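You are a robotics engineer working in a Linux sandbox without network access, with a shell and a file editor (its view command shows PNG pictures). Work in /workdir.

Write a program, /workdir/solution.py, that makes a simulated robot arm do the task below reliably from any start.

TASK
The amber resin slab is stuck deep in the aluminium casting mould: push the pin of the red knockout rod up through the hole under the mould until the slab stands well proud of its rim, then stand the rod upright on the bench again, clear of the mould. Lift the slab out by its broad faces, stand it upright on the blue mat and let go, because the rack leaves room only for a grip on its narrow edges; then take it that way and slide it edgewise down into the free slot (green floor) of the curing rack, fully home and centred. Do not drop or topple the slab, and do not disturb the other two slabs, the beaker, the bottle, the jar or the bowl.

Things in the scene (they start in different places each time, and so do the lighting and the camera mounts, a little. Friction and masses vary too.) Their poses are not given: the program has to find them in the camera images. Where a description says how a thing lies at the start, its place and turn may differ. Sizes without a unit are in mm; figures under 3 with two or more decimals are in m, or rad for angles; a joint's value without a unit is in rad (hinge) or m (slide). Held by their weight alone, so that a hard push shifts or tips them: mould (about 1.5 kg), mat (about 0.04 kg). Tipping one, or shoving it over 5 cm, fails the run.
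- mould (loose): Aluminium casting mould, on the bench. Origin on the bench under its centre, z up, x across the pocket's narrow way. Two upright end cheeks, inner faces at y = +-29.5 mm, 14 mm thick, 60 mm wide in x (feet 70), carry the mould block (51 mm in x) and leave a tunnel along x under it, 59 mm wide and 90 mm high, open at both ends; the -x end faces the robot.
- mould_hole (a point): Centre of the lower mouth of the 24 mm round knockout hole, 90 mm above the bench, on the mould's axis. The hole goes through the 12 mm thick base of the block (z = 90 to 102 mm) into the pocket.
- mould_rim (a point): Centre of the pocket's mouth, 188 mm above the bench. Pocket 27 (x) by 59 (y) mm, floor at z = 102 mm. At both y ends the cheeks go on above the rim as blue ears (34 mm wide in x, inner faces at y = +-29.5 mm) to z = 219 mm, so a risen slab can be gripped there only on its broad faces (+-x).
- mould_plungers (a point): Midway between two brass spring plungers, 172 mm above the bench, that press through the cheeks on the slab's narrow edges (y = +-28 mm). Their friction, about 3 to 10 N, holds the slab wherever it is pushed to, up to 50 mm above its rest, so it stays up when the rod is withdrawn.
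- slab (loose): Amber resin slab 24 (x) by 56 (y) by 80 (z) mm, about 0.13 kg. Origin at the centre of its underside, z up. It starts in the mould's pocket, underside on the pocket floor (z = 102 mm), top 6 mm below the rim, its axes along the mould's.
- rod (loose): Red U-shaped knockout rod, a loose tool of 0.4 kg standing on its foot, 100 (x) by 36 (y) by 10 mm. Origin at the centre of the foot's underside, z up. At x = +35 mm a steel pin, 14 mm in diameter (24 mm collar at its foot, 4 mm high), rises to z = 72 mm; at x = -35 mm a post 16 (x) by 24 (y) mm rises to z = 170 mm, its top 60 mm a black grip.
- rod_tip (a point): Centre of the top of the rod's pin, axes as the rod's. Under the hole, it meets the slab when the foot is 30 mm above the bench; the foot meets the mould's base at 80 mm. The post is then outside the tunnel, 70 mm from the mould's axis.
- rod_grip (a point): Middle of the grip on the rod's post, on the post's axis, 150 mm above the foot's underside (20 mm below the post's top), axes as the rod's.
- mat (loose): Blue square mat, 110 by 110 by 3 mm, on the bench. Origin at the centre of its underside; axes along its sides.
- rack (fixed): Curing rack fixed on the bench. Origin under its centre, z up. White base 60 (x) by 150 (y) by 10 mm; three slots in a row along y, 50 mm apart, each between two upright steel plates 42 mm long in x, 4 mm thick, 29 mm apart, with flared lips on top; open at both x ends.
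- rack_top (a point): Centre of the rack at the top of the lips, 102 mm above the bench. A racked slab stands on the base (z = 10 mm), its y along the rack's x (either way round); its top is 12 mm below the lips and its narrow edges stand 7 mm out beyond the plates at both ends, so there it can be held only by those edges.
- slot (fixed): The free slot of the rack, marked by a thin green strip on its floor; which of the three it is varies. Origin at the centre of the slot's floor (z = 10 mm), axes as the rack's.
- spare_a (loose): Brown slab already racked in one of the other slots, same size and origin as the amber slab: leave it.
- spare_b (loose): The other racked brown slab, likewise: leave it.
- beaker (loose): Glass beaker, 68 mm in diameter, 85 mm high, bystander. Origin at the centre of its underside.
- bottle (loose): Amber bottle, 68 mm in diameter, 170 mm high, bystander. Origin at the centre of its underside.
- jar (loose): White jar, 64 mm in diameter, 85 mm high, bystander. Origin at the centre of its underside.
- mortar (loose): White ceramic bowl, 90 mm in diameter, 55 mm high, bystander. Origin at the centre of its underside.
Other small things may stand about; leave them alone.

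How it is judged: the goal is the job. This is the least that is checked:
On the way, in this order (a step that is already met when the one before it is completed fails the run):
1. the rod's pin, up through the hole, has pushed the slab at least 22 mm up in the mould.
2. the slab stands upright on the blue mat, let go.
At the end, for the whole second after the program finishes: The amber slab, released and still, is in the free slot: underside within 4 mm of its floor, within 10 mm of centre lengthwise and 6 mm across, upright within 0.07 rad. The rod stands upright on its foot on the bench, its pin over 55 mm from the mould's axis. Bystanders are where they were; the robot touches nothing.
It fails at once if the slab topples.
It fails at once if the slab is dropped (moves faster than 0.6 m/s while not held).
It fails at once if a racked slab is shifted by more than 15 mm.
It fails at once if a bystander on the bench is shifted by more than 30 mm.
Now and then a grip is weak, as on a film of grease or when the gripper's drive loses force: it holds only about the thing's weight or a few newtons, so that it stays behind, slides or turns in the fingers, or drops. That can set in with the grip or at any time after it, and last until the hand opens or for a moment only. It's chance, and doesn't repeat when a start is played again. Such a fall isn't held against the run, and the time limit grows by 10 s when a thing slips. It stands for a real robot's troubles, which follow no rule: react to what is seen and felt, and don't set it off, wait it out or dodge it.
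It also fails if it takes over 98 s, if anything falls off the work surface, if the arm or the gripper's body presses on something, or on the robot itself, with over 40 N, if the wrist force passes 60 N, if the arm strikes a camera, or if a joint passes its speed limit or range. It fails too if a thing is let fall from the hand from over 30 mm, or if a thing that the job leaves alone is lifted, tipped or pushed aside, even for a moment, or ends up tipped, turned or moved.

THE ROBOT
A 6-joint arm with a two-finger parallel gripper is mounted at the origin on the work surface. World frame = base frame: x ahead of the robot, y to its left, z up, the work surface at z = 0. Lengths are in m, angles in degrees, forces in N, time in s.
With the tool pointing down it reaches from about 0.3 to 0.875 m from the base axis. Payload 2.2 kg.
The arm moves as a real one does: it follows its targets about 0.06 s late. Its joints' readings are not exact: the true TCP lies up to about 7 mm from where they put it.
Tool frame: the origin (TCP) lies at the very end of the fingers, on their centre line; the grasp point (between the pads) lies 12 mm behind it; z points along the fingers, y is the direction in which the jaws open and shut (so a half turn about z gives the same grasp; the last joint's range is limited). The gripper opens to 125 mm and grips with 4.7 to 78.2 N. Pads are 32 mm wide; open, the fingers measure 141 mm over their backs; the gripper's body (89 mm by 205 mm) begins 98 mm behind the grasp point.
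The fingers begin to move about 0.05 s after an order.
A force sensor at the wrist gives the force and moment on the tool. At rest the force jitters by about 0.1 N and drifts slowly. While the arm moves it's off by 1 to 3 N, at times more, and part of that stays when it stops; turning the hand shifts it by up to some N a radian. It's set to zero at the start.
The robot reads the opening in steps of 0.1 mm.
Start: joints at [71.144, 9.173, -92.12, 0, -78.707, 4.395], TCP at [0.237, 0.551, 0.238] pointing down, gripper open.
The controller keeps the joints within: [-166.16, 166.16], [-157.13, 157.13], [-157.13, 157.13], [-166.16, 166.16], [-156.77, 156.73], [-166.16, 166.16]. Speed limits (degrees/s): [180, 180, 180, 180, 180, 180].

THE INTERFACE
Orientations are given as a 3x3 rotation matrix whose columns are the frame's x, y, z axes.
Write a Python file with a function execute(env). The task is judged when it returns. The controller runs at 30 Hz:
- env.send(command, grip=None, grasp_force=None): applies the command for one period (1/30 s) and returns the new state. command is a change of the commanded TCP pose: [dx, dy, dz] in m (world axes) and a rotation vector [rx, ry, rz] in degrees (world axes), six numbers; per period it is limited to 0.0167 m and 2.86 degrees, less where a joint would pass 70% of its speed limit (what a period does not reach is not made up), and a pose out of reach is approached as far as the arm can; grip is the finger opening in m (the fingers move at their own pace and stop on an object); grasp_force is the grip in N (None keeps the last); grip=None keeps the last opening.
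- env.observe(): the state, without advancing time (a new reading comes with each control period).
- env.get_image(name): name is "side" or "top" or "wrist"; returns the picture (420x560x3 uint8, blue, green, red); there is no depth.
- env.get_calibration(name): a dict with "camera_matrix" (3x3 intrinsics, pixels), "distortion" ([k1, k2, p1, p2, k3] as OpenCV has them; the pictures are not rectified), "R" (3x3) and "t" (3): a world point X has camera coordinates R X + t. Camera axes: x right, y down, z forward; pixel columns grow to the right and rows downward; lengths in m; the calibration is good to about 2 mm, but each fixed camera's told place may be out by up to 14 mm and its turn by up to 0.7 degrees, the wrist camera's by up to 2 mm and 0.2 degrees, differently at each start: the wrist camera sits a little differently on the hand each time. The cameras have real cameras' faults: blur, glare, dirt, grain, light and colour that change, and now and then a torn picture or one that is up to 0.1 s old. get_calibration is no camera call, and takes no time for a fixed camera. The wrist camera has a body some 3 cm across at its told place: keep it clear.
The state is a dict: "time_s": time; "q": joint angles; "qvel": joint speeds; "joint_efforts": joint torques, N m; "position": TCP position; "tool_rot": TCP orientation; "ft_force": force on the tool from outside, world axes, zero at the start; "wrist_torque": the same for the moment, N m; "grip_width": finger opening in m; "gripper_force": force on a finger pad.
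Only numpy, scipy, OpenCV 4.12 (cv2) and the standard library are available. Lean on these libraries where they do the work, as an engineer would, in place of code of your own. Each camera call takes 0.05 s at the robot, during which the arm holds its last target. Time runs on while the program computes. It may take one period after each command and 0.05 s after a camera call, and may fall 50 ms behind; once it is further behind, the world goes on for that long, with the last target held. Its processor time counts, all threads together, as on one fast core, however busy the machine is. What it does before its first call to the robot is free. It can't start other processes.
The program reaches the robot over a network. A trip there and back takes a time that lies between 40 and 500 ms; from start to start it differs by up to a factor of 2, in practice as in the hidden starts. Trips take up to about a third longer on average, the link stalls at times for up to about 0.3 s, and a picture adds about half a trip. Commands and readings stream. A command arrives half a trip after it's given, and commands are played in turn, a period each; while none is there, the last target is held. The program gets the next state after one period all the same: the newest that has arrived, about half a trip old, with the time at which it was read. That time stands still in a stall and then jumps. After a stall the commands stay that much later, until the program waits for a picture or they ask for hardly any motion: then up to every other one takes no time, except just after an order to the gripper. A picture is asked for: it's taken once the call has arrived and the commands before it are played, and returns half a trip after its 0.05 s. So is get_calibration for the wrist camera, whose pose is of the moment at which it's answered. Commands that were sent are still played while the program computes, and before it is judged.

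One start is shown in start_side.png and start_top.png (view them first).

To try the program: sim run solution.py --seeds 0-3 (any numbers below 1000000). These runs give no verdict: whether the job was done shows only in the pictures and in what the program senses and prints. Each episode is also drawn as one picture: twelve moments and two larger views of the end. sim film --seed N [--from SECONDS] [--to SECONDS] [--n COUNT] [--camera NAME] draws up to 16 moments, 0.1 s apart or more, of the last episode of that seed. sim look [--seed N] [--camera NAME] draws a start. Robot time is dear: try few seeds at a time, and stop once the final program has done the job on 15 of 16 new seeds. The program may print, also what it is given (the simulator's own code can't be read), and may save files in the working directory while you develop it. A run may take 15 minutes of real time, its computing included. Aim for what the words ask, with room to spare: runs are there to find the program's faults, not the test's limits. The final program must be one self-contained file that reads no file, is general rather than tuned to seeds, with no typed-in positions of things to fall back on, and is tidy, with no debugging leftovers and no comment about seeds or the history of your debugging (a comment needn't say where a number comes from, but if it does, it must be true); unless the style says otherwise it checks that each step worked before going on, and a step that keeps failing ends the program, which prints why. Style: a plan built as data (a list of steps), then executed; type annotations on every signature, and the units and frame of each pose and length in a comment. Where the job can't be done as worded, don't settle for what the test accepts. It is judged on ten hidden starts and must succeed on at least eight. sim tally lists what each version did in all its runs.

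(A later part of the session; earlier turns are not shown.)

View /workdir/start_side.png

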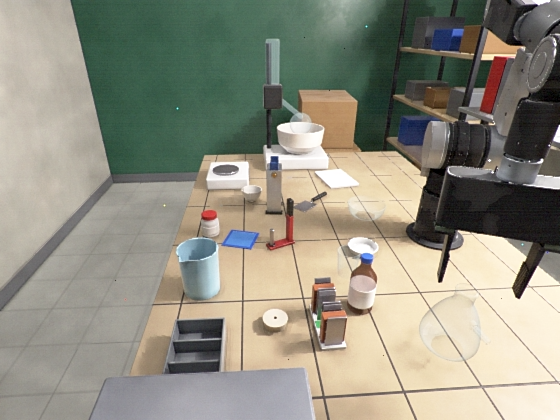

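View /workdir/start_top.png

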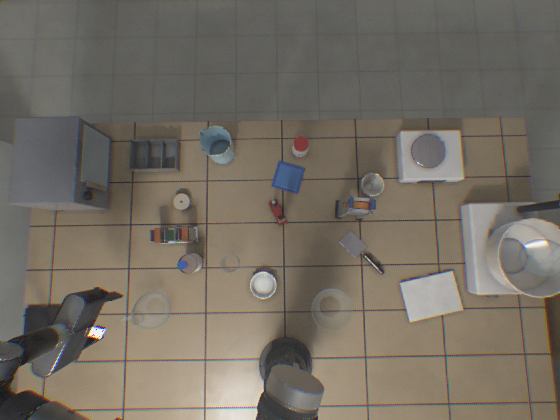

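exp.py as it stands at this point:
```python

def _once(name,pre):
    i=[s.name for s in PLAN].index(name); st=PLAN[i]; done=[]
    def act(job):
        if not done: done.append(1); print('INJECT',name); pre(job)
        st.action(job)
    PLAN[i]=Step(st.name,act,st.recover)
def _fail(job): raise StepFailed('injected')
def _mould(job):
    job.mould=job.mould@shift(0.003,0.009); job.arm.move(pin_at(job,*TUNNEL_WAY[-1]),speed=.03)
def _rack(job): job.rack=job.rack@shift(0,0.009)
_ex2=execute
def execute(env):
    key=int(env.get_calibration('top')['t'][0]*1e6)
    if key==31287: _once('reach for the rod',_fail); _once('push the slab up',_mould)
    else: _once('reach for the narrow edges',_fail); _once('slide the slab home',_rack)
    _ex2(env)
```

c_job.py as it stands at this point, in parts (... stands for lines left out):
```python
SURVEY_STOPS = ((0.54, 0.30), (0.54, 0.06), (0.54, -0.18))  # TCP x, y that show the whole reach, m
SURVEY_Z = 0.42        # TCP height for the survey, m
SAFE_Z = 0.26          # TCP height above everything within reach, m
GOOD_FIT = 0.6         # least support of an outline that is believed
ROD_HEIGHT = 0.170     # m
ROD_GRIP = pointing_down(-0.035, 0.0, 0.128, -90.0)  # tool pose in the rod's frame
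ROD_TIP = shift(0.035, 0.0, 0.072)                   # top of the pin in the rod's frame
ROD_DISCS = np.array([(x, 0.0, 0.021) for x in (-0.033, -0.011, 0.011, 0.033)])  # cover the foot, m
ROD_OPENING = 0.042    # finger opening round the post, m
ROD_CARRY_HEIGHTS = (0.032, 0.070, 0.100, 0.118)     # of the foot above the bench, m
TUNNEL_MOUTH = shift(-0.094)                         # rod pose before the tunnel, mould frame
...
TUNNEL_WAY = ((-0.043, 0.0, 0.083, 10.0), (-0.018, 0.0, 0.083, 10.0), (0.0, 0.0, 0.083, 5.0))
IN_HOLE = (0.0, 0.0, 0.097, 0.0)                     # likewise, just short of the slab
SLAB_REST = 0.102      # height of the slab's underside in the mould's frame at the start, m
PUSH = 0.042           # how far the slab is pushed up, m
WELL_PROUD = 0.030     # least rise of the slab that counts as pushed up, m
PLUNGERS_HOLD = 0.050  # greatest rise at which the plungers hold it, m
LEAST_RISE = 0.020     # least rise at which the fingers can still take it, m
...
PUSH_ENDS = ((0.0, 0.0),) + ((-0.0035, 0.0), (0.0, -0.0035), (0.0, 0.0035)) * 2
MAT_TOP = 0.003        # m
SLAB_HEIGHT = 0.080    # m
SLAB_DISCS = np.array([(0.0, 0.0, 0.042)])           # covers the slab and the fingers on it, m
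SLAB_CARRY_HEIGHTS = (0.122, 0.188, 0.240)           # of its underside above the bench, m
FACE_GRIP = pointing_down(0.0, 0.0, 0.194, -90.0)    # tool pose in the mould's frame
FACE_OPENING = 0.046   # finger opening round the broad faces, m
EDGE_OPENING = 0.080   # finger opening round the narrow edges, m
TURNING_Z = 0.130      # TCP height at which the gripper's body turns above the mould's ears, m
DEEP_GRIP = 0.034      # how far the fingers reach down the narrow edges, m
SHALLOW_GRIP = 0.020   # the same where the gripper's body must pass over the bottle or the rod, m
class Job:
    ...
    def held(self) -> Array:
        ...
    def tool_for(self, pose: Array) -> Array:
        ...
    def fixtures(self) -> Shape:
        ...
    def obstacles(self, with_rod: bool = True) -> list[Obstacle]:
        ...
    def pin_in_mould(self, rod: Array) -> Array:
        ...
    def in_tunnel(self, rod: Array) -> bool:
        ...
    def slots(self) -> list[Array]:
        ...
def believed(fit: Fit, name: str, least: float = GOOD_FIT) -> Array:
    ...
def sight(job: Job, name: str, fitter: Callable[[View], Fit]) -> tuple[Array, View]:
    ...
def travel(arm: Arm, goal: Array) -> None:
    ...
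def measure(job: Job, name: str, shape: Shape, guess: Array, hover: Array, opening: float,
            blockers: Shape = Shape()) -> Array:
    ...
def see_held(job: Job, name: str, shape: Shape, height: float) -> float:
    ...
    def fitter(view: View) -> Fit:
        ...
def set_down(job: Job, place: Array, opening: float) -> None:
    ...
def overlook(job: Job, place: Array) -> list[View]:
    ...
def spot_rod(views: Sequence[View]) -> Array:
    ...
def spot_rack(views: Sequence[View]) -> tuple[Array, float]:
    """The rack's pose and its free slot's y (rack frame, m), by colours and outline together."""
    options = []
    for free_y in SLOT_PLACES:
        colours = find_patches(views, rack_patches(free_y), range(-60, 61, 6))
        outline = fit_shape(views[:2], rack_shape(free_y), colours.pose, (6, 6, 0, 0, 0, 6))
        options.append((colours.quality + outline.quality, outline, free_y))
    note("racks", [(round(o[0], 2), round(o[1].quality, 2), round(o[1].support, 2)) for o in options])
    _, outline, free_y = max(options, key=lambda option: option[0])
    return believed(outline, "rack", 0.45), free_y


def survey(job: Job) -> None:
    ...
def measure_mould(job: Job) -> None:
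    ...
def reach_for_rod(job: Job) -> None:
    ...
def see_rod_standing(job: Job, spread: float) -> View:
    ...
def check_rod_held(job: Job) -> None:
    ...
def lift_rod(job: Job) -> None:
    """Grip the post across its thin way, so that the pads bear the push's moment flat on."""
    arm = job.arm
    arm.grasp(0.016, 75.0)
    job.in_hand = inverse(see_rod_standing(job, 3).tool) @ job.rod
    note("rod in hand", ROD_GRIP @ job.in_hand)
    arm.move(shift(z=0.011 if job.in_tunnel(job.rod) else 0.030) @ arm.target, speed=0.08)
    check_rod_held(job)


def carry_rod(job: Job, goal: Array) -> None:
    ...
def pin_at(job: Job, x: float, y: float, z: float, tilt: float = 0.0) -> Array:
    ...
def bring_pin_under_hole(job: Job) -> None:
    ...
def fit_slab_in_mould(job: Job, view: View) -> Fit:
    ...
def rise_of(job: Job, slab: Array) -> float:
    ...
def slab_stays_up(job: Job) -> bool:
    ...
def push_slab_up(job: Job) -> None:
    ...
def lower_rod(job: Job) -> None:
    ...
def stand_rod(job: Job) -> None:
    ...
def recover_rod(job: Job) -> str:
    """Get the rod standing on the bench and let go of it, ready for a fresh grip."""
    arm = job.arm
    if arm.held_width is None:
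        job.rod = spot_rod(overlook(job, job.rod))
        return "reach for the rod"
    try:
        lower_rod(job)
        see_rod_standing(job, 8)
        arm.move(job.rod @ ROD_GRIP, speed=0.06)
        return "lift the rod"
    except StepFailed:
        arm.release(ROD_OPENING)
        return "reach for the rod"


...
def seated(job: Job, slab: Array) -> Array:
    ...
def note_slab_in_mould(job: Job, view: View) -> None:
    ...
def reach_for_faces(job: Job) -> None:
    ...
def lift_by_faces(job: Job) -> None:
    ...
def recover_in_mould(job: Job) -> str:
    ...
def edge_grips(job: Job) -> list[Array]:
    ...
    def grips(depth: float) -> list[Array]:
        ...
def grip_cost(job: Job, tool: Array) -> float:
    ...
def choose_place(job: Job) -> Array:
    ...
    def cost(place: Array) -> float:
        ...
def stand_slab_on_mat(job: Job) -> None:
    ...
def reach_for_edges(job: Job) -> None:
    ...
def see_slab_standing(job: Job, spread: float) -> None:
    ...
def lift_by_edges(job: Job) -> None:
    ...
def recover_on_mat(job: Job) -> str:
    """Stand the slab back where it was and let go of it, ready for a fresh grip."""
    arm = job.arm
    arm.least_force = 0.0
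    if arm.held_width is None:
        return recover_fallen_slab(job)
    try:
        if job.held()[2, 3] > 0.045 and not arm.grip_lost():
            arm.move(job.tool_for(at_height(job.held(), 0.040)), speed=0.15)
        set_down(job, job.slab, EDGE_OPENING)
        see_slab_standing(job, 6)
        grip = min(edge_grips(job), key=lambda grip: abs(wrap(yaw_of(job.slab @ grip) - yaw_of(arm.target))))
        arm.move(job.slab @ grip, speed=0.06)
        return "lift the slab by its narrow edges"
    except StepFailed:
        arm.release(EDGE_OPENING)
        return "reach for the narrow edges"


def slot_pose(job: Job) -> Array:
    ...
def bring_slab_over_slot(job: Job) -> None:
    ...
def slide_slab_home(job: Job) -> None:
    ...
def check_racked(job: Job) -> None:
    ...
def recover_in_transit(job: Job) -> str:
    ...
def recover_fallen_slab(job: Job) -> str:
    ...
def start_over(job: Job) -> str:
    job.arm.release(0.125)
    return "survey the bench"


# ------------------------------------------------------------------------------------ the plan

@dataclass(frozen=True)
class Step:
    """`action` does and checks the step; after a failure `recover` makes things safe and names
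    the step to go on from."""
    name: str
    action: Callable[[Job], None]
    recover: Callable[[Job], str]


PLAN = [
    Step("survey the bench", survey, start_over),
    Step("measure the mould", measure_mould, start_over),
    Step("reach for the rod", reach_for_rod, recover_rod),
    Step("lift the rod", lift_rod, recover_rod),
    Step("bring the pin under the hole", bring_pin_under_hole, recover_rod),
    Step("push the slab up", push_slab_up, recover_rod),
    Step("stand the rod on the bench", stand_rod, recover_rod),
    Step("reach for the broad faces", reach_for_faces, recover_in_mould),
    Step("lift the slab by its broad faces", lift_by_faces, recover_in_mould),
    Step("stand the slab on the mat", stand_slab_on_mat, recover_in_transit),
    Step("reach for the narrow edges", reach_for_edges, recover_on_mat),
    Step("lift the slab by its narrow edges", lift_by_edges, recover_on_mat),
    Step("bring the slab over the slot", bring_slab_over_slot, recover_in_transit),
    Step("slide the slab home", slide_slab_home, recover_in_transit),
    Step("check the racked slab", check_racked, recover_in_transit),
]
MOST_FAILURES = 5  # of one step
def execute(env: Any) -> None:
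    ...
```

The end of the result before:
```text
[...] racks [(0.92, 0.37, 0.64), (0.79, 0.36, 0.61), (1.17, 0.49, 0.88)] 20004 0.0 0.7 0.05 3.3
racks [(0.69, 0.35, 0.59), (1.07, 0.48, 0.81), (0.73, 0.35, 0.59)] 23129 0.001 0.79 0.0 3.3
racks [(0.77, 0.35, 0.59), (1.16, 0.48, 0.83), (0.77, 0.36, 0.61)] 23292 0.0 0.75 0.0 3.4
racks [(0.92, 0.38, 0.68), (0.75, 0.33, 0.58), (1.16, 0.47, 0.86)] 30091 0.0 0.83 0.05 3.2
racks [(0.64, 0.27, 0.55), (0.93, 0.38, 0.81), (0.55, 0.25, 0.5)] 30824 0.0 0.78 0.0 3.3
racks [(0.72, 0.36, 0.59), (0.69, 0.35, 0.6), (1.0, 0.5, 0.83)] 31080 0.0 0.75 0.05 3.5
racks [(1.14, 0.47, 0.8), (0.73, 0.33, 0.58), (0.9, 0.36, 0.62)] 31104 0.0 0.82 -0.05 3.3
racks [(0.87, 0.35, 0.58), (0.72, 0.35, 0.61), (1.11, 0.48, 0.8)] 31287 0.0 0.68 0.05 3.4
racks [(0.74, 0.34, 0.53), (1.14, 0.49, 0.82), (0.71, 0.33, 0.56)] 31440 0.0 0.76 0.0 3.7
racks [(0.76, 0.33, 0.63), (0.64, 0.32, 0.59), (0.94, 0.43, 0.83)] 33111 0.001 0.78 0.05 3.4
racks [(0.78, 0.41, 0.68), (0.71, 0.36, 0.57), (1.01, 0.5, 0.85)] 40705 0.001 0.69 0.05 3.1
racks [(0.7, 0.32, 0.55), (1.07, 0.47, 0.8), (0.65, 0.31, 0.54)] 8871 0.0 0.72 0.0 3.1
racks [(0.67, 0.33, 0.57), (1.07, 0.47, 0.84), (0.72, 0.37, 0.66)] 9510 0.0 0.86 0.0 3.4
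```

```bash
cd /workdir; sed -i 's/return believed(outline, "rack", 0.45), free_y/return believed(outline, "rack"), free_y/' c_job.py; cat > exp.py <<'E'

def _once(name,pre):
    i=[s.name for s in PLAN].index(name); st=PLAN[i]; done=[]
    def act(job):
        if not done: done.append(1); print('INJECT',name); pre(job)
        st.action(job)
    PLAN[i]=Step(st.name,act,st.recover)
def _fail(job): raise StepFailed('injected')
def _mould(job):
    job.mould=job.mould@shift(0.003,0.009); job.arm.move(pin_at(job,*TUNNEL_WAY[-1]),speed=.03)
def _rack(job): job.rack=job.rack@shift(0,0.009)
def _drop(job):
    a=job.arm; a.command(a.target,grip=a.held_width+0.003); a.wait(0.25); a.command(a.target,grip=0.0); a.wait(0.4)
def _lose(job):
    a=job.arm; a.grasp(0.056,60.); job.in_hand=seated(job,job.slab); a.command(a.target,grip=0.062); a.wait(0.2)
    a.glide([shift(z=0.05)@a.target],0.15); a.command(a.target,grip=0.0); a.wait(0.3); a.check_grip()
_ex2=execute
def execute(env):
    key=int(env.get_calibration('top')['t'][0]*1e6)
    if key==31287: _once('push the slab up',_mould); _once('stand the rod on the bench',_drop); _once('lift the slab by its narrow edges',_lose)
    else: _once('reach for the narrow edges',_fail); _once('slide the slab home',_rack)
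    _ex2(env)
E
cat a_vision.py b_arm.py c_job.py z_dev.py exp.py > dev2.py; sim run dev2.py --seeds 22,23
```

```text
seed 22: stopped at 14.49 s: the program stopped with an error, or used up its computing time (14.49 s, 0.92 s of it while the program computed)
  peaks (forces smoothed over 0.04 s; joint_speed as a share of its limit): {'wrist_N': 3.15, 'joint_speed': 0.44}
  printed:
    Traceback (most recent call last):
      File "/workdir/dev2.py", line 1356, in execute
        step.action(job)
        ~~~~~~~~~~~^^^^^
      File "/workdir/dev2.py", line 942, in lift_rod
        job.in_hand = inverse(see_rod_standing(job, 3).tool) @ job.rod
                              ~~~~~~~~~~~~~~~~^^^^^^^^
      File "/workdir/dev2.py", line 928, in see_rod_standing
        job.rod, view = sight(job, "rod", lambda view: fit_shape(
                        ~~~~~^^^^^^^^^^^^^^^^^^^^^^^^^^^^^^^^^^^^
      File "/workdir/dev2.py", line 796, in sight
        view = job.arm.look()
      File "/workdir/dev2.py", line 623, in look
        self.check_grip()
        ~~~~~~~~~~~~~~~^^
      File "/workdir/dev2.py", line 514, in check_grip
        raise StepFailed("the thing left the fingers" if self.grip_lost() else "the grip went weak")
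    program.StepFailed: the grip went weak
    
    During handling of the above exception, another exception occurred:
    
    Traceback (most recent call last):
      File "/workdir/dev2.py", line 1421, in execute
        _ex2(env)
        ~~~~^^^^^
      File "/workdir/dev2.py", line 1393, in execute
        try: _ex(env)
             ~~~^^^^^
      File "/workdir/dev2.py", line 1366, in execute
        resume = step.recover(job)
      File "/workdir/dev2.py", line 1059, in recover_rod
        lower_rod(job)
        ~~~~~~~~~^^^^^
      File "/workdir/dev2.py", line 1030, in lower_rod
        job.rod = at_height(upright(job.held()), job.rod[2, 3])
                                    ~~~~~~~~^^
      File "/workdir/dev2.py", line 757, in held
        return self.arm.target @ self.in_hand
                                 ^^^^^^^^^^^^
    AttributeError: 'Job' object has no attribute 'in_hand'
    KEY 31287
         5.3 racks [(0.85, 0.34, 0.59), (0.71, 0.35, 0.59), (1.1, 0.48, 0.79)]
         5.3 survey [637.  49.   0.   0.   0.   9.] [ 604. -140.    0.    0.    0.    6.] [499.87 119.25   0.     0.     0.   -18.92] [566.41 243.66   0.     0.     0.    13.2 ]
      5.3 s  done: survey the bench
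      9.3 s  done: measure the mould
     13.9 s  done: reach for the rod
     14.5 s  failed: lift the rod: the grip went weak
seed 23: ran (69.08 s, 1.52 s of it while the program computed)
  peaks (forces smoothed over 0.04 s; joint_speed as a share of its limit): {'wrist_N': 23.84, 'joint_speed': 0.46}
  printed:
    KEY -2895
         5.1 racks [(0.64, 0.3, 0.59), (1.0, 0.41, 0.8), (0.62, 0.28, 0.54)]
         5.1 survey [520. 118.   0.   0.   0.  -3.] [601. -62.   0.   0.   0. -12.] [459.31 -29.02   0.     0.     0.   -17.61] [642.36 211.91   0.     0.     0.     7.38]
      5.1 s  done: survey the bench
      9.8 s  done: measure the mould
     13.9 s  done: reach for the rod
         14.6 rod in hand [-0.35 -0.12 -0.38  0.03 -0.02  0.15]
         15.7 rod held [-0.    0.41 -0.82  0.07 -0.   -0.  ]
     15.7 s  done: lift the rod
         15.7 way [510.05 -47.48  32.     0.     0.   -10.07]
         17.8 rod held [ 0.05  0.26 -0.65  0.04 -0.   -0.  ]
     19.1 s  done: bring the pin under the hole
         23.4 stays 0.043 0.833 0.042 0.829
     24.8 s  done: push the slab up
         26.2 way [459.31 -29.02  32.     0.     0.   -17.61]
         29.1 down [ 0.04 -0.42 -0.    0.    0.    0.  ]
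     30.6 s  done: stand the rod on the bench
         32.4 rise 0.043 0.783
     33.5 s  done: reach for the broad faces
         34.7 slab held [-0.07 -0.17 -1.32  0.    0.   -0.  ]
     35.8 s  done: lift the slab by its broad faces
         35.8 place [520. 118.   3.   0.   0. -45.] 0.035 [0.045, 0.045]
         38.9 slab held [-0.07 -0.33 -0.98  0.    0.    0.  ]
         41.3 down [ 0.13 -0.35  1.22 -0.    0.    0.  ]
     41.6 s  done: stand the slab on the mat
    INJECT reach for the narrow edges
     41.6 s  failed: reach for the narrow edges: injected
         46.7 fallen [519.74 118.62   0.43   0.     0.   -46.12] 0.911
         49.2 slab on mat [521.45 118.72   0.43   0.     0.   -46.1 ] [  0.   0.  46. 180.   0.   0.]
     50.3 s  done: reach for the narrow edges
         51.9 slab held [ 0.2  -0.02  0.95  0.    0.01  0.  ]
     53.0 s  done: lift the slab by its narrow edges
         53.0 way [634.66 271.41 122.     0.     0.   -82.62]
         56.1 rack [646.   211.13  -3.29   0.     0.     7.76]
         56.4 slab held [ 0.2  -0.25  1.24  0.    0.01 -0.  ]
     56.4 s  done: bring the slab over the slot
    INJECT slide the slab home
     57.8 s  failed: slide the slab home: the slab caught on the rack
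         58.5 way [636.68 279.5  122.     0.     0.   -82.24]
         60.8 rack [646.22 210.52  -2.07   0.     0.     7.73]
         61.1 slab held [ 0.26 -0.25  1.3   0.   -0.01 -0.  ]
     61.1 s  done: bring the slab over the slot
         66.0 down [ 0.25 -0.12 -1.   -0.    0.   -0.  ]
     67.3 s  done: slide the slab home
         67.7 final [-0.35  0.14 -0.12  0.    0.   -0.63]
     67.7 s  done: check the racked slab
    the slab is racked and the rod stands clear
seed 22 drawn, picture: /workdir/pics/film_46_22.png
seed 23 drawn, picture: /workdir/pics/film_46_23.png
2 run
```

```bash
cd /workdir; python3 - <<'E'
def sub(s,a,b):
    assert s.count(a)==1,(s.count(a),a); return s.replace(a,b)
s=open('c_job.py').read()
s=sub(s,'''    arm.grasp(0.016, 75.0)
''','''    job.in_hand = inverse(ROD_GRIP)
    arm.grasp(0.016, 75.0)
''')
s=sub(s,'''        job.rod = spot_rod(overlook(job, job.rod))
''','''        with suppress(StepFailed):  # in the tunnel it is too well hidden to be spotted from afar
            job.rod = spot_rod(overlook(job, job.rod))
''')
open('c_job.py','w').write(s)
E
cat a_vision.py b_arm.py c_job.py z_dev.py exp.py > dev2.py; sim run dev2.py --seeds 22; wc -l a_vision.py b_arm.py c_job.py
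```

```bash
cd /workdir; cat a_vision.py
```

```bash
cd /workdir; cat b_arm.py; head -230 c_job.py
```

```bash
cd /workdir; tail -n +231 c_job.py
```

```text
seed 22: ran (85.53 s, 1.52 s of it while the program computed)
  peaks (forces smoothed over 0.04 s; joint_speed as a share of its limit): {'wrist_N': 18.48, 'joint_speed': 0.44}
  printed:
    KEY 31287
         5.3 racks [(0.85, 0.34, 0.59), (0.71, 0.35, 0.59), (1.1, 0.48, 0.79)]
         5.3 survey [637.  49.   0.   0.   0.   9.] [ 604. -140.    0.    0.    0.    6.] [499.87 119.25   0.     0.     0.   -18.92] [566.41 243.66   0.     0.     0.    13.2 ]
      5.3 s  done: survey the bench
      9.2 s  done: measure the mould
     13.8 s  done: reach for the rod
         14.5 rod in hand [ 0.15  0.24  0.02 -0.01 -0.01  0.1 ]
         15.7 rod held [-0.2   0.09  0.58 -0.47  0.    0.  ]
     15.7 s  done: lift the rod
         15.7 way [503.58 -55.43  32.     0.     0.    -2.95] [ 509.33 -150.82   32.      0.      0.      5.68]
         19.6 rod held [-0.1   0.3   0.49  0.03 -0.   -0.  ]
     20.9 s  done: bring the pin under the hole
    INJECT push the slab up
     23.4 s  failed: push the slab up: the pin missed the hole
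         25.4 down [-0.27 -0.54 -0.13  0.    0.    0.  ]
     29.3 s  done: measure the mould
     33.2 s  done: reach for the rod
     33.8 s  failed: lift the rod: the grip went weak
         34.4 down [-0.39 -0.19 -0.21  0.    0.    0.  ]
         36.1 rod in hand [-0.15  1.   -0.54 -0.01  0.01  0.65]
         37.1 rod held [-0.02  0.23 -0.41  0.06 -0.    0.  ]
     37.1 s  done: lift the rod
     37.9 s  done: bring the pin under the hole
         42.2 stays 0.044 0.926 0.043 0.941
     43.6 s  done: push the slab up
    INJECT stand the rod on the bench
         45.7 way [504.92 -35.13  32.     0.     0.    -5.38] [499.87 119.25  32.     0.     0.   -18.92]
         49.4 down [-0.05 -0.19 16.85  0.   -0.    0.  ]
     50.8 s  done: stand the rod on the bench
         53.0 rise 0.043 0.968
     54.0 s  done: reach for the broad faces
     54.5 s  failed: lift the slab by its broad faces: the grip went weak
         55.5 rise 0.042 0.886
         56.6 slab held [-0.06 -0.24 -0.64  0.02  0.    0.  ]
     57.7 s  done: lift the slab by its broad faces
         57.7 place [637.  49.   3.   0.   0. -45.] 0.063 [0.03, 0.015]
         60.7 slab held [ 0.15  0.01 -1.14  0.01  0.    0.  ]
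         62.9 down [ 0.05 -0.42  0.8  -0.    0.    0.  ]
     63.2 s  done: stand the slab on the mat
         66.0 slab on mat [638.94  49.79   3.     0.     0.   -45.35] [  0.   0.  60. 180.   0.   0.]
     66.9 s  done: reach for the narrow edges
    INJECT lift the slab by its narrow edges
     68.6 s  failed: lift the slab by its narrow edges: the thing left the fingers
         70.3 slab on mat [639.7   50.07   3.     0.     0.   -45.4 ] [  0.   0.  60. 180.   0.   0.]
     71.3 s  done: reach for the narrow edges
         73.2 slab held [-0.1   0.31  0.01 -0.    0.07  0.  ]
     74.3 s  done: lift the slab by its narrow edges
         74.3 way [547.   326.41 122.     0.     0.   -76.8 ]
         77.5 rack [567.06 241.67  -0.28   0.     0.    13.3 ]
         77.9 slab held [-0.69 -0.3  -2.49  0.   -0.    0.  ]
     77.9 s  done: bring the slab over the slot
         82.6 down [ 0.24 -0.27  0.43 -0.    0.   -0.  ]
     83.8 s  done: slide the slab home
         84.1 final [-0.45 -0.58 -0.7   0.    0.    0.18]
     84.1 s  done: check the racked slab
    the slab is racked and the rod stands clear
seed 22 drawn, picture: /workdir/pics/film_47_22.png
1 run
  450 a_vision.py
  247 b_arm.py
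  676 c_job.py
 1373 total
```

```text
"""Knock a resin slab out of its mould, turn the grip on the mat, and rack the slab.

Conventions: lengths are in m and angles in degrees unless a comment says mm or px. A pose is a
4x4 matrix; it is in the world (robot base) frame unless a comment names another. Things are
measured with the wrist camera from the pose and turn in which the hand will then work on them,
so that the error of the arm's joint readings is nearly the same in measuring and in working.
"""
from __future__ import annotations

import itertools
from collections import Counter
from contextlib import suppress
from dataclasses import dataclass, field, replace
from functools import cached_property
from typing import Any, Callable, Iterable, Sequence

import cv2
import numpy as np
from scipy.ndimage import gaussian_filter1d, uniform_filter1d
from scipy.spatial.transform import Rotation

Array = np.ndarray
MM = 1e-3
cv2.setNumThreads(1)


class StepFailed(Exception):
    """A step did not work. `resume` names the step to go on from, if not the usual one."""

    def __init__(self, why: str, resume: str | None = None) -> None:
        super().__init__(why)
        self.resume = resume


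# ------------------------------------------------------------------------------------ geometry

def shift(x: float = 0.0, y: float = 0.0, z: float = 0.0) -> Array:
    """Pure translation, m."""
    pose = np.eye(4)
    pose[:3, 3] = x, y, z
    return pose


def turn(x: float = 0.0, y: float = 0.0, z: float = 0.0) -> Array:
    """Pure rotation by a rotation vector, degrees."""
    pose = np.eye(4)
    pose[:3, :3] = Rotation.from_rotvec([x, y, z], degrees=True).as_matrix()
    return pose


def inverse(pose: Array) -> Array:
    return np.linalg.inv(pose)


def apply(pose: Array, points: Array) -> Array:
    """Carry points (..., 3) from a pose's own frame into its parent frame."""
    return points @ pose[:3, :3].T + pose[:3, 3]


def yaw_of(pose: Array) -> float:
    """Heading of a pose's x axis about z, degrees."""
    return float(np.degrees(np.arctan2(pose[1, 0], pose[0, 0])))


def tilt_of(pose: Array) -> float:
    """Angle between a pose's z axis and its parent's, degrees."""
    return float(np.degrees(np.arccos(np.clip(pose[2, 2], -1.0, 1.0))))


def at_height(pose: Array, z: float) -> Array:
    """The same pose moved vertically to height z, m."""
    return shift(z=z - pose[2, 3]) @ pose


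def upright(pose: Array) -> Array:
    """The pose with the same origin and heading and z straight up."""
    return shift(*pose[:3, 3]) @ turn(z=yaw_of(pose))


def wrap(angle: float) -> float:
    return (angle + 180.0) % 360.0 - 180.0


def pointing_down(x: float, y: float, z: float, yaw: float) -> Array:
    """Tool pose with the TCP at x, y, z (m), fingers down, tool x (the camera's side) at yaw."""
    return shift(x, y, z) @ turn(z=yaw) @ turn(x=180.0)


# -------------------------------------------------------------------------------------- shapes

@dataclass(frozen=True)
class Shape:
    """What the camera can see of a thing, in the thing's own frame, m."""
    solids: tuple[tuple[Array, Array], ...] = ()  # (centre pose, half sizes) of boxes that hide
    edges: tuple[Array, ...] = ()                 # (2, 3) line segments that show in pictures

    def __add__(self, other: Shape) -> Shape:
        return Shape(self.solids + other.solids, self.edges + other.edges)

    def placed(self, pose: Array) -> Shape:
        return Shape(tuple((pose @ centre, half) for centre, half in self.solids),
                     tuple(apply(pose, edge) for edge in self.edges))

    def blocking(self, pose: Array) -> Shape:
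        """Only the solids, put at a pose: the thing as something that hides others."""
        return Shape(self.solids).placed(pose)

    @cached_property
    def outline(self) -> tuple[Array, Array]:
        """Points about 2.5 mm apart on the edges, and the edges' directions there."""
        points, directions = [], []
        for start, end in self.edges:
            length = np.linalg.norm(end - start)
            count = max(1, int(length / (2.5 * MM)))
            points.append(start + np.outer((np.arange(count) + 0.5) / count, end - start))
            directions.append(np.tile((end - start) / length, (count, 1)))
        return np.vstack(points), np.vstack(directions)

    def paired(self) -> Shape:
        """This shape and its copy half a turn about z."""
        return self + self.placed(turn(z=180.0))


Span = tuple[float, float]


def box(x: Span, y: Span, z: Span, outlined: bool = True, inset: float = 0.8) -> Shape:
    """Box from its extents in mm. Rounded edges show `inset` mm inside the sharp ones."""
    spans = np.array([x, y, z]) * MM
    corners = np.array(list(itertools.product(*(spans + np.array([inset, -inset]) * MM))))
    edges = tuple(corners[[a, a | bit]] for a in range(8) for bit in (1, 2, 4) if not a & bit)
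    half = np.ptp(spans, axis=1) / 2 - (inset + 0.2) * MM
    return Shape(((shift(*spans.mean(1)), half),), edges if outlined else ())


def line(*points: tuple[float, float, float]) -> Shape:
    """Polyline through points in mm."""
    return Shape(edges=tuple(np.array(pair) * MM for pair in zip(points, points[1:])))


def ring(x: float, z: float, radius: float) -> Shape:
    """Level circle about (x, 0, z), mm."""
    return line(*[(x + radius * np.cos(a), radius * np.sin(a), z)
                  for a in np.linspace(0.0, 2 * np.pi, 17)])


SLAB = box((-12, 12), (-28, 28), (0, 80), inset=0.9)
MOULD = (box((13.5, 25.5), (-29.5, 29.5), (90, 188))              # pocket wall
         + box((-30, 30), (29.5, 43.5), (0, 188))                 # cheek
         + box((-17, 17), (29.5, 43.5), (188, 219))               # ear
         + box((-35, 35), (29.5, 51.5), (0, 6), outlined=False)   # foot
         + box((-8, 8), (43.5, 57), (164, 180), outlined=False)   # plunger
         ).paired() + box((-13.5, 13.5), (-29.5, 29.5), (90, 182), outlined=False)
ROD = (box((-50, 50), (-18, 18), (0, 10)) + box((-43, -27), (-12, 12), (10, 170))
       + box((29, 41), (-6, 6), (10, 71), outlined=False) + ring(35, 72, 7) + ring(35, 14, 12))
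SLOT_WALLS = (box((-21, 21), (14.5, 18.5), (10, 90), inset=0)
              + box((-21, 21), (0, 3), (0, 13.5), inset=0)
              .placed(shift(0, 14.5 * MM, 90 * MM) @ turn(x=-25))
              ).paired()
SLOT_PLACES = (-50 * MM, 0.0, 50 * MM)  # y of the slots in the rack's frame
RACK_FLOOR = 10 * MM                    # z of the slots' floor in the rack's frame


def rack_shape(free_y: float) -> Shape:
    """The rack with a slab in every slot but the one at free_y (rack frame, m)."""
    shape = box((-30, 30), (-75, 75), (0, 10), inset=0)
    for y in SLOT_PLACES:
        shape += SLOT_WALLS.placed(shift(y=y))
        if y != free_y:
            shape += SLAB.placed(shift(0, y, RACK_FLOOR) @ turn(z=90))
    return shape


def finger_shape(width: float) -> Shape:
    """The fingers and their slides at an opening (m), tool frame."""
    gap = width / 2 / MM
    return (box((-18, 18), (gap - 1, gap + 12), (-110, 2), outlined=False)
            + box((-20, 20), (gap, gap + 42), (-112, -104), outlined=False)).paired()


def pad_outline(width: float) -> Shape:
    """The pad edges that stand against the bench in the wrist picture, tool frame."""
    gap = width / 2 / MM
    return sum((line((13, y, -3), (-15, y, -3), (-15, y, -55)) for y in (-gap, gap)), Shape())


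# -------------------------------------------------------------------------------------- vision

HAND_ROW = 318  # px; below this row the wrist picture shows only the gripper's body


@dataclass
class View:
    """A rectified picture and where it was taken from."""
    image: Array    # BGR, float
    matrix: Array   # 3x3 intrinsics, px
    camera: Array   # camera pose
    tool: Array     # tool pose
    width: float    # finger opening, m

    @cached_property
    def brightness(self) -> float:
        return float(np.median(self.image[:HAND_ROW:4, ::4]))

    def project(self, points: Array) -> Array:
        """Pixels (..., 2) of world points (..., 3)."""
        rays = apply(inverse(self.camera), points) @ self.matrix.T
        return rays[..., :2] / rays[..., 2:]

    def sees(self, points: Array, blockers: Shape) -> Array:
        """Which world points (n, 3) are in the picture and not behind a blocker (world frame)."""
        column, row = self.project(points).T
        seen = (column > 6) & (column < self.image.shape[1] - 6) & (row > 6) & (row < HAND_ROW)
        for centre, half in blockers.solids:
            eye = (self.camera[:3, 3] - centre[:3, 3]) @ centre[:3, :3]
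            rays = centre[:3, :3].T @ (points - self.camera[:3, 3]).T + 1e-12
            near, far = (-half - eye)[:, None] / rays, (half - eye)[:, None] / rays
            enter, leave = np.minimum(near, far).max(0), np.maximum(near, far).min(0)
            seen &= (enter > leave) | (enter > 1.0)
        return seen

    @cached_property
    def colours(self) -> dict[str, Array]:
        """How much (0 to 1) each pixel is of each named colour; "open" is where the hand is not."""
        def ramp(value: Array, low: float, high: float) -> Array:
            return np.clip((value - low) / (high - low), 0.0, 1.0)

        b, g, r = cv2.split(cv2.GaussianBlur(self.image, (0, 0), 0.8))
        clear = np.ones_like(b)
        clear[HAND_ROW:] = 0.0
        for centre, half in self.fingers().solids:
            corners = apply(centre, half * np.array(list(itertools.product((-1, 1), repeat=3))))
            cv2.fillConvexPoly(clear, cv2.convexHull(self.project(corners).astype(np.int32)), 0.0)
        warmth = (r - b) / (r + b + 20)
        not_red = ramp((g - b) / (np.abs(r - b) + 10), 0.1, 0.22)
        maps = {"blue": ramp(-warmth, 0.02, 0.18),
                "red": ramp((r - g - 1.5 * np.abs(g - b)) / (r + g + 20), 0.04, 0.18),
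                "brown": np.minimum(not_red, ramp((r - g) / (r + g + 20), 0.08, 0.15)),
                "amber": np.minimum(not_red, ramp(warmth - np.median(warmth[:HAND_ROW:4, ::4]), 0.08, 0.2)),
                "green": ramp((g - np.maximum(r, b)) / (g + r + 20), 0.02, 0.1),
                "dark": ramp(-np.maximum(r, g) / self.brightness, -0.9, -0.55),
                "open": 1.0}
        return {name: clear * share for name, share in maps.items()}

    def fingers(self) -> Shape:
        return finger_shape(self.width).placed(self.tool)


@dataclass(frozen=True)
class Fit:
    pose: Array
    support: float        # share of the outline that lies on edges in the pictures
    quality: float = 0.0  # how strong and close those edges are, for choosing between fits


def best_fit(fits: Iterable[Fit]) -> Fit:
    return max(fits, key=lambda fit: fit.quality)


EDGE_STEP = 0.5     # px between samples across an edge
EDGE_LEVEL = 0.035  # relative change of brightness per px that counts as half an edge


def nudge(delta: Array) -> Array:
    """Pose of a small motion (x, y, z in m, then a rotation vector in degrees)."""
    return shift(*delta[:3]) @ turn(*delta[3:])


def edge_profiles(view: View, shape: Shape, pose: Array, blockers: Shape,
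                  reach: float) -> tuple[Array, Array]:
    """Edge strength across the visible outline out to +-reach px, and the px by which each
    outline point moves across its edge per unit of `nudge` in the shape's frame."""
    local, directions = shape.outline
    world = apply(pose, local)
    pixels = view.project(world)
    along = view.project(apply(pose, local + directions * MM)) - pixels
    scale = np.linalg.norm(along, axis=1)
    # Foreshortened edges are thinned out so that every pixel of outline counts about alike.
    keep = (np.arange(len(local)) * 0.618) % 1.0 < scale
    keep[keep] = view.sees(world[keep], shape.blocking(pose) + blockers)
    local, pixels, along = local[keep], pixels[keep], along[keep] / scale[keep, None]
    offsets = np.arange(-reach, reach + EDGE_STEP / 2, EDGE_STEP)
    if not keep.any():
        return np.zeros((0, len(offsets))), np.zeros((0, 6))
    across = along[:, ::-1] * (1, -1)
    steps = np.array([1e-4] * 3 + [0.05] * 3)
    rates = np.stack([((view.project(apply(pose @ nudge(delta), local)) - pixels) * across).sum(1)
                      for delta in np.diag(steps)], axis=1) / steps
    grid = (pixels[:, None] + offsets[:, None] * across[:, None]).astype(np.float32)
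    colours = sum(cv2.remap(view.image, grid + np.float32(slide * along[:, None]), None,
                            cv2.INTER_LINEAR, borderMode=cv2.BORDER_REPLICATE)
                  for slide in (-1.2, 0.0, 1.2)) / 3
    slope = np.gradient(cv2.GaussianBlur(colours, (7, 1), 0.5 / EDGE_STEP), EDGE_STEP, axis=1)
    level = colours.mean((1, 2)) + 0.5 * view.brightness
    return np.sqrt((slope ** 2).mean(2)) / level[:, None], rates


def fit_shape(views: Sequence[View], shape: Shape, guess: Array, spread: Sequence[float],
              blockers: Shape = Shape(), fingers_hide: bool = True) -> Fit:
    """Lay a shape's outline on the edges in the pictures, starting from a guessed pose.

    spread: how far the guess may be out along (mm) and about (degrees) the shape's own axes.
    blockers: other things that can hide the shape, world frame.
    """
    limits = np.array(spread, float) * ([MM] * 3 + [1.0] * 3)

    def profiles(pose: Array, reach: float) -> tuple[Array, Array]:
        parts = [edge_profiles(view, shape, pose,
                               blockers + view.fingers() if fingers_hide else blockers, reach)
                 for view in views]
        return np.vstack([p[0] for p in parts]), np.vstack([p[1] for p in parts])

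    # Grid search, the outline taken to move linearly with the pose.
    reach = 30.0
    strength, rates = profiles(guess, reach)
    if len(rates) < 20:
        return Fit(guess, 0.0)
    travel = np.sqrt((rates ** 2).mean(0)) * limits  # px
    pitch = 1.0
    while np.prod(2 * np.floor(travel / pitch) + 1) > 5000:
        pitch *= 1.1
    counts = np.floor(travel / pitch).astype(int)
    trials = np.array(list(itertools.product(
        *[np.linspace(-limit, limit, 2 * n + 1) if n else [0.0] for limit, n in zip(limits, counts)])))
    merit = gaussian_filter1d(strength / (strength + EDGE_LEVEL), 0.5 * pitch / EDGE_STEP, axis=1)
    some = np.arange(0, len(rates), 1 + len(rates) // 400)
    cells = np.rint((trials @ rates[some].T + reach) / EDGE_STEP).astype(int)
    total = trials[merit[some, cells.clip(0, merit.shape[1] - 1)].mean(1).argmax()]

    # Robust Gauss-Newton on the nearest edges, within a shrinking window.
    free = limits > 0
    for window in (2.5, 1.5, 1.0, 1.0):  # px
        reach = 6.0
        strength, rates = profiles(guess @ nudge(total), reach)
        if len(rates) < 20:
            return Fit(guess, 0.0)
        offsets = np.arange(1, strength.shape[1] - 1) * EDGE_STEP - reach
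        left, middle, right = strength[:, :-2], strength[:, 1:-1], strength[:, 2:]
        peaks = middle * ((middle > left) & (middle >= right))
        best = (peaks * np.exp(-0.5 * (offsets / window) ** 2)).argmax(1)
        pick = np.arange(len(best)), best
        bend = np.minimum(left[pick] + right[pick] - 2 * middle[pick], -1e-9)
        misfit = offsets[best] + EDGE_STEP * np.clip((left[pick] - right[pick]) / (2 * bend), -1, 1)
        trust = peaks[pick] ** 2 / (peaks[pick] ** 2 + EDGE_LEVEL ** 2)
        jacobian, prior = rates[:, free], 4.0 / limits[free] ** 2
        step = np.zeros(free.sum())
        for _ in range(4):
            weight = trust / (1 + ((misfit - jacobian @ step) / (0.6 * window)) ** 2) ** 2
            step = np.linalg.solve((jacobian.T * weight) @ jacobian + np.diag(prior),
                                   jacobian.T @ (weight * misfit) - prior * total[free])
        total[free] += step
    residual, found = misfit - jacobian @ step, peaks[pick]
    return Fit(guess @ nudge(total), float(np.mean((np.abs(residual) < 1.2) & (found > 0.5 * EDGE_LEVEL))),
               float(np.mean(found / (found + 2 * EDGE_LEVEL) * np.exp(-0.5 * residual ** 2))))


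# A map of the bench within the arm's reach: world x along its columns, y along its rows.
MAP_CELL = 3 * MM
MAP_ORIGIN = (0.25, -0.50)  # world x, y of the first cell, m
MAP_SIZE = (200, 350)       # cells
MAP_POINTS = np.dstack(np.meshgrid(*map(np.arange, MAP_SIZE))) * MAP_CELL + MAP_ORIGIN  # world x, y, m
KERNEL_X, KERNEL_Y = np.meshgrid(*[np.arange(-28, 29) * MAP_CELL / MM] * 2)  # mm from the centre


@dataclass(frozen=True)
class Patch:
    """Level rectangles (x, y, length, width; mm, the thing's frame) of a colour at height z (mm)."""
    colour: str
    z: float
    rectangles: tuple[tuple[float, float, float, float], ...]
    weight: float = 1.0

    def kernel(self, yaw: float) -> Array:
        """Filter that answers 1 where the rectangles have the colour and their border has not."""
        cos, sin = np.cos(np.radians(yaw)), np.sin(np.radians(yaw))
        u, v = cos * KERNEL_X + sin * KERNEL_Y, cos * KERNEL_Y - sin * KERNEL_X
        distance = np.min([np.maximum(abs(u - x) - length / 2, abs(v - y) - width / 2)
                           for x, y, length, width in self.rectangles], axis=0)
        inside, border = distance < 0, (distance > 2) & (distance < 12)
        return np.float32(inside / inside.sum() - border / border.sum())


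def to_map(view: View, picture: Array, z: float) -> Array:
    """A picture cast onto the map at height z, m."""
    plane = np.array([[MAP_CELL, 0, MAP_ORIGIN[0]], [0, MAP_CELL, MAP_ORIGIN[1]], [0, 0, z], [0, 0, 1]])
    return cv2.warpPerspective(picture, view.matrix @ inverse(view.camera)[:3] @ plane, MAP_SIZE,
                               flags=cv2.INTER_LINEAR | cv2.WARP_INVERSE_MAP)


def map_pose(column: int, row: int, yaw: float = 0.0) -> Array:
    return shift(*MAP_POINTS[row, column]) @ turn(z=yaw)


def map_distance(pose: Array) -> Array:
    """Level distance of every map cell from a pose, m."""
    return np.linalg.norm(MAP_POINTS - pose[:2, 3], axis=-1)


def find_patches(views: Sequence[View], patches: Sequence[Patch], yaws: Sequence[float],
                 allowed: Array | float = 1.0) -> Fit:
    """Best place and turn on the bench for a thing known by its coloured patches, among the map
    cells where `allowed` is 1."""
    planes = [sum(to_map(view, view.colours[patch.colour], patch.z * MM) for view in views)
              / np.maximum(sum(to_map(view, view.colours["open"], patch.z * MM) for view in views), 1)
              for patch in patches]
    total = sum(patch.weight for patch in patches)
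    fits = []
    for yaw in yaws:
        scores = sum(cv2.filter2D(plane, -1, patch.kernel(yaw)) * patch.weight
                     for patch, plane in zip(patches, planes))
        _, score, _, cell = cv2.minMaxLoc(scores * allowed)
        fits.append(Fit(map_pose(*cell, yaw), score / total, score / total))
    return best_fit(fits)


def find_rims(views: Sequence[View], radius: float, z: float) -> list[Array]:
    """Poses on the bench of whatever shows a round rim of about this radius and height (mm)."""
    # Edge directions are kept as doubled angles, so that bright and dark rims count alike.
    directions = np.zeros((2, *MAP_SIZE[::-1]), np.float32)
    seen = np.zeros(MAP_SIZE[::-1], np.float32)
    for view in views:
        plane = to_map(view, cv2.GaussianBlur(np.log(view.image[..., 0] + 20), (0, 0), 0.7), z * MM)
        dy, dx = np.gradient(plane)
        clear = cv2.erode(to_map(view, view.colours["open"], z * MM), None)
        directions += np.array([dx ** 2 - dy ** 2, 2 * dx * dy]) * clear / (dx ** 2 + dy ** 2 + 0.012 ** 2)
        seen += clear
    directions /= np.maximum(seen, 1)
    band = np.exp(-0.5 * ((np.hypot(KERNEL_X, KERNEL_Y) - radius) / 2.0) ** 2)
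    angle = np.arctan2(KERNEL_Y, KERNEL_X)
    arcs = [band * (np.cos(angle - k * np.pi / 3) > 0.5) for k in range(6)]
    arc_scores = [sum(cv2.filter2D(part, -1, np.float32(arc * wave(2 * angle) / arc.sum()))
                      for part, wave in zip(directions, (np.cos, np.sin))) for arc in arcs]
    scores = (np.mean(arc_scores, 0) + np.min(arc_scores, 0)) / 2
    peaks = (scores == cv2.dilate(scores, np.ones((15, 15)))) & (scores > 0.33)
    return [map_pose(column, row) for row, column in np.argwhere(peaks)]


MAT_PATCHES = (Patch("blue", 3, ((0, 0, 110, 110),)),)
MOULD_PATCHES = (Patch("blue", 212, ((0, 36.5, 34, 14), (0, -36.5, 34, 14))),
                 Patch("amber", 182, ((0, 0, 24, 50),), 0.6))
ROD_PATCHES = (Patch("red", 10, ((0, 0, 100, 36),)), Patch("dark", 165, ((-35, 0, 16, 24),), 0.4))
SLAB_PATCHES = (Patch("amber", 78, ((0, 0, 24, 56),)),)
BOTTLE_PATCHES = (Patch("blue", 166, ((0, 0, 26, 26),)),)


def rack_patches(free_y: float) -> tuple[Patch, ...]:
    """The two brown slabs and the green floor, if the free slot is at free_y (rack frame, m)."""
    return (Patch("brown", 88, tuple((0, y / MM, 56, 24) for y in SLOT_PLACES if y != free_y)),
            Patch("green", 10, ((0, free_y / MM, 50, 22),), 0.6))
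```

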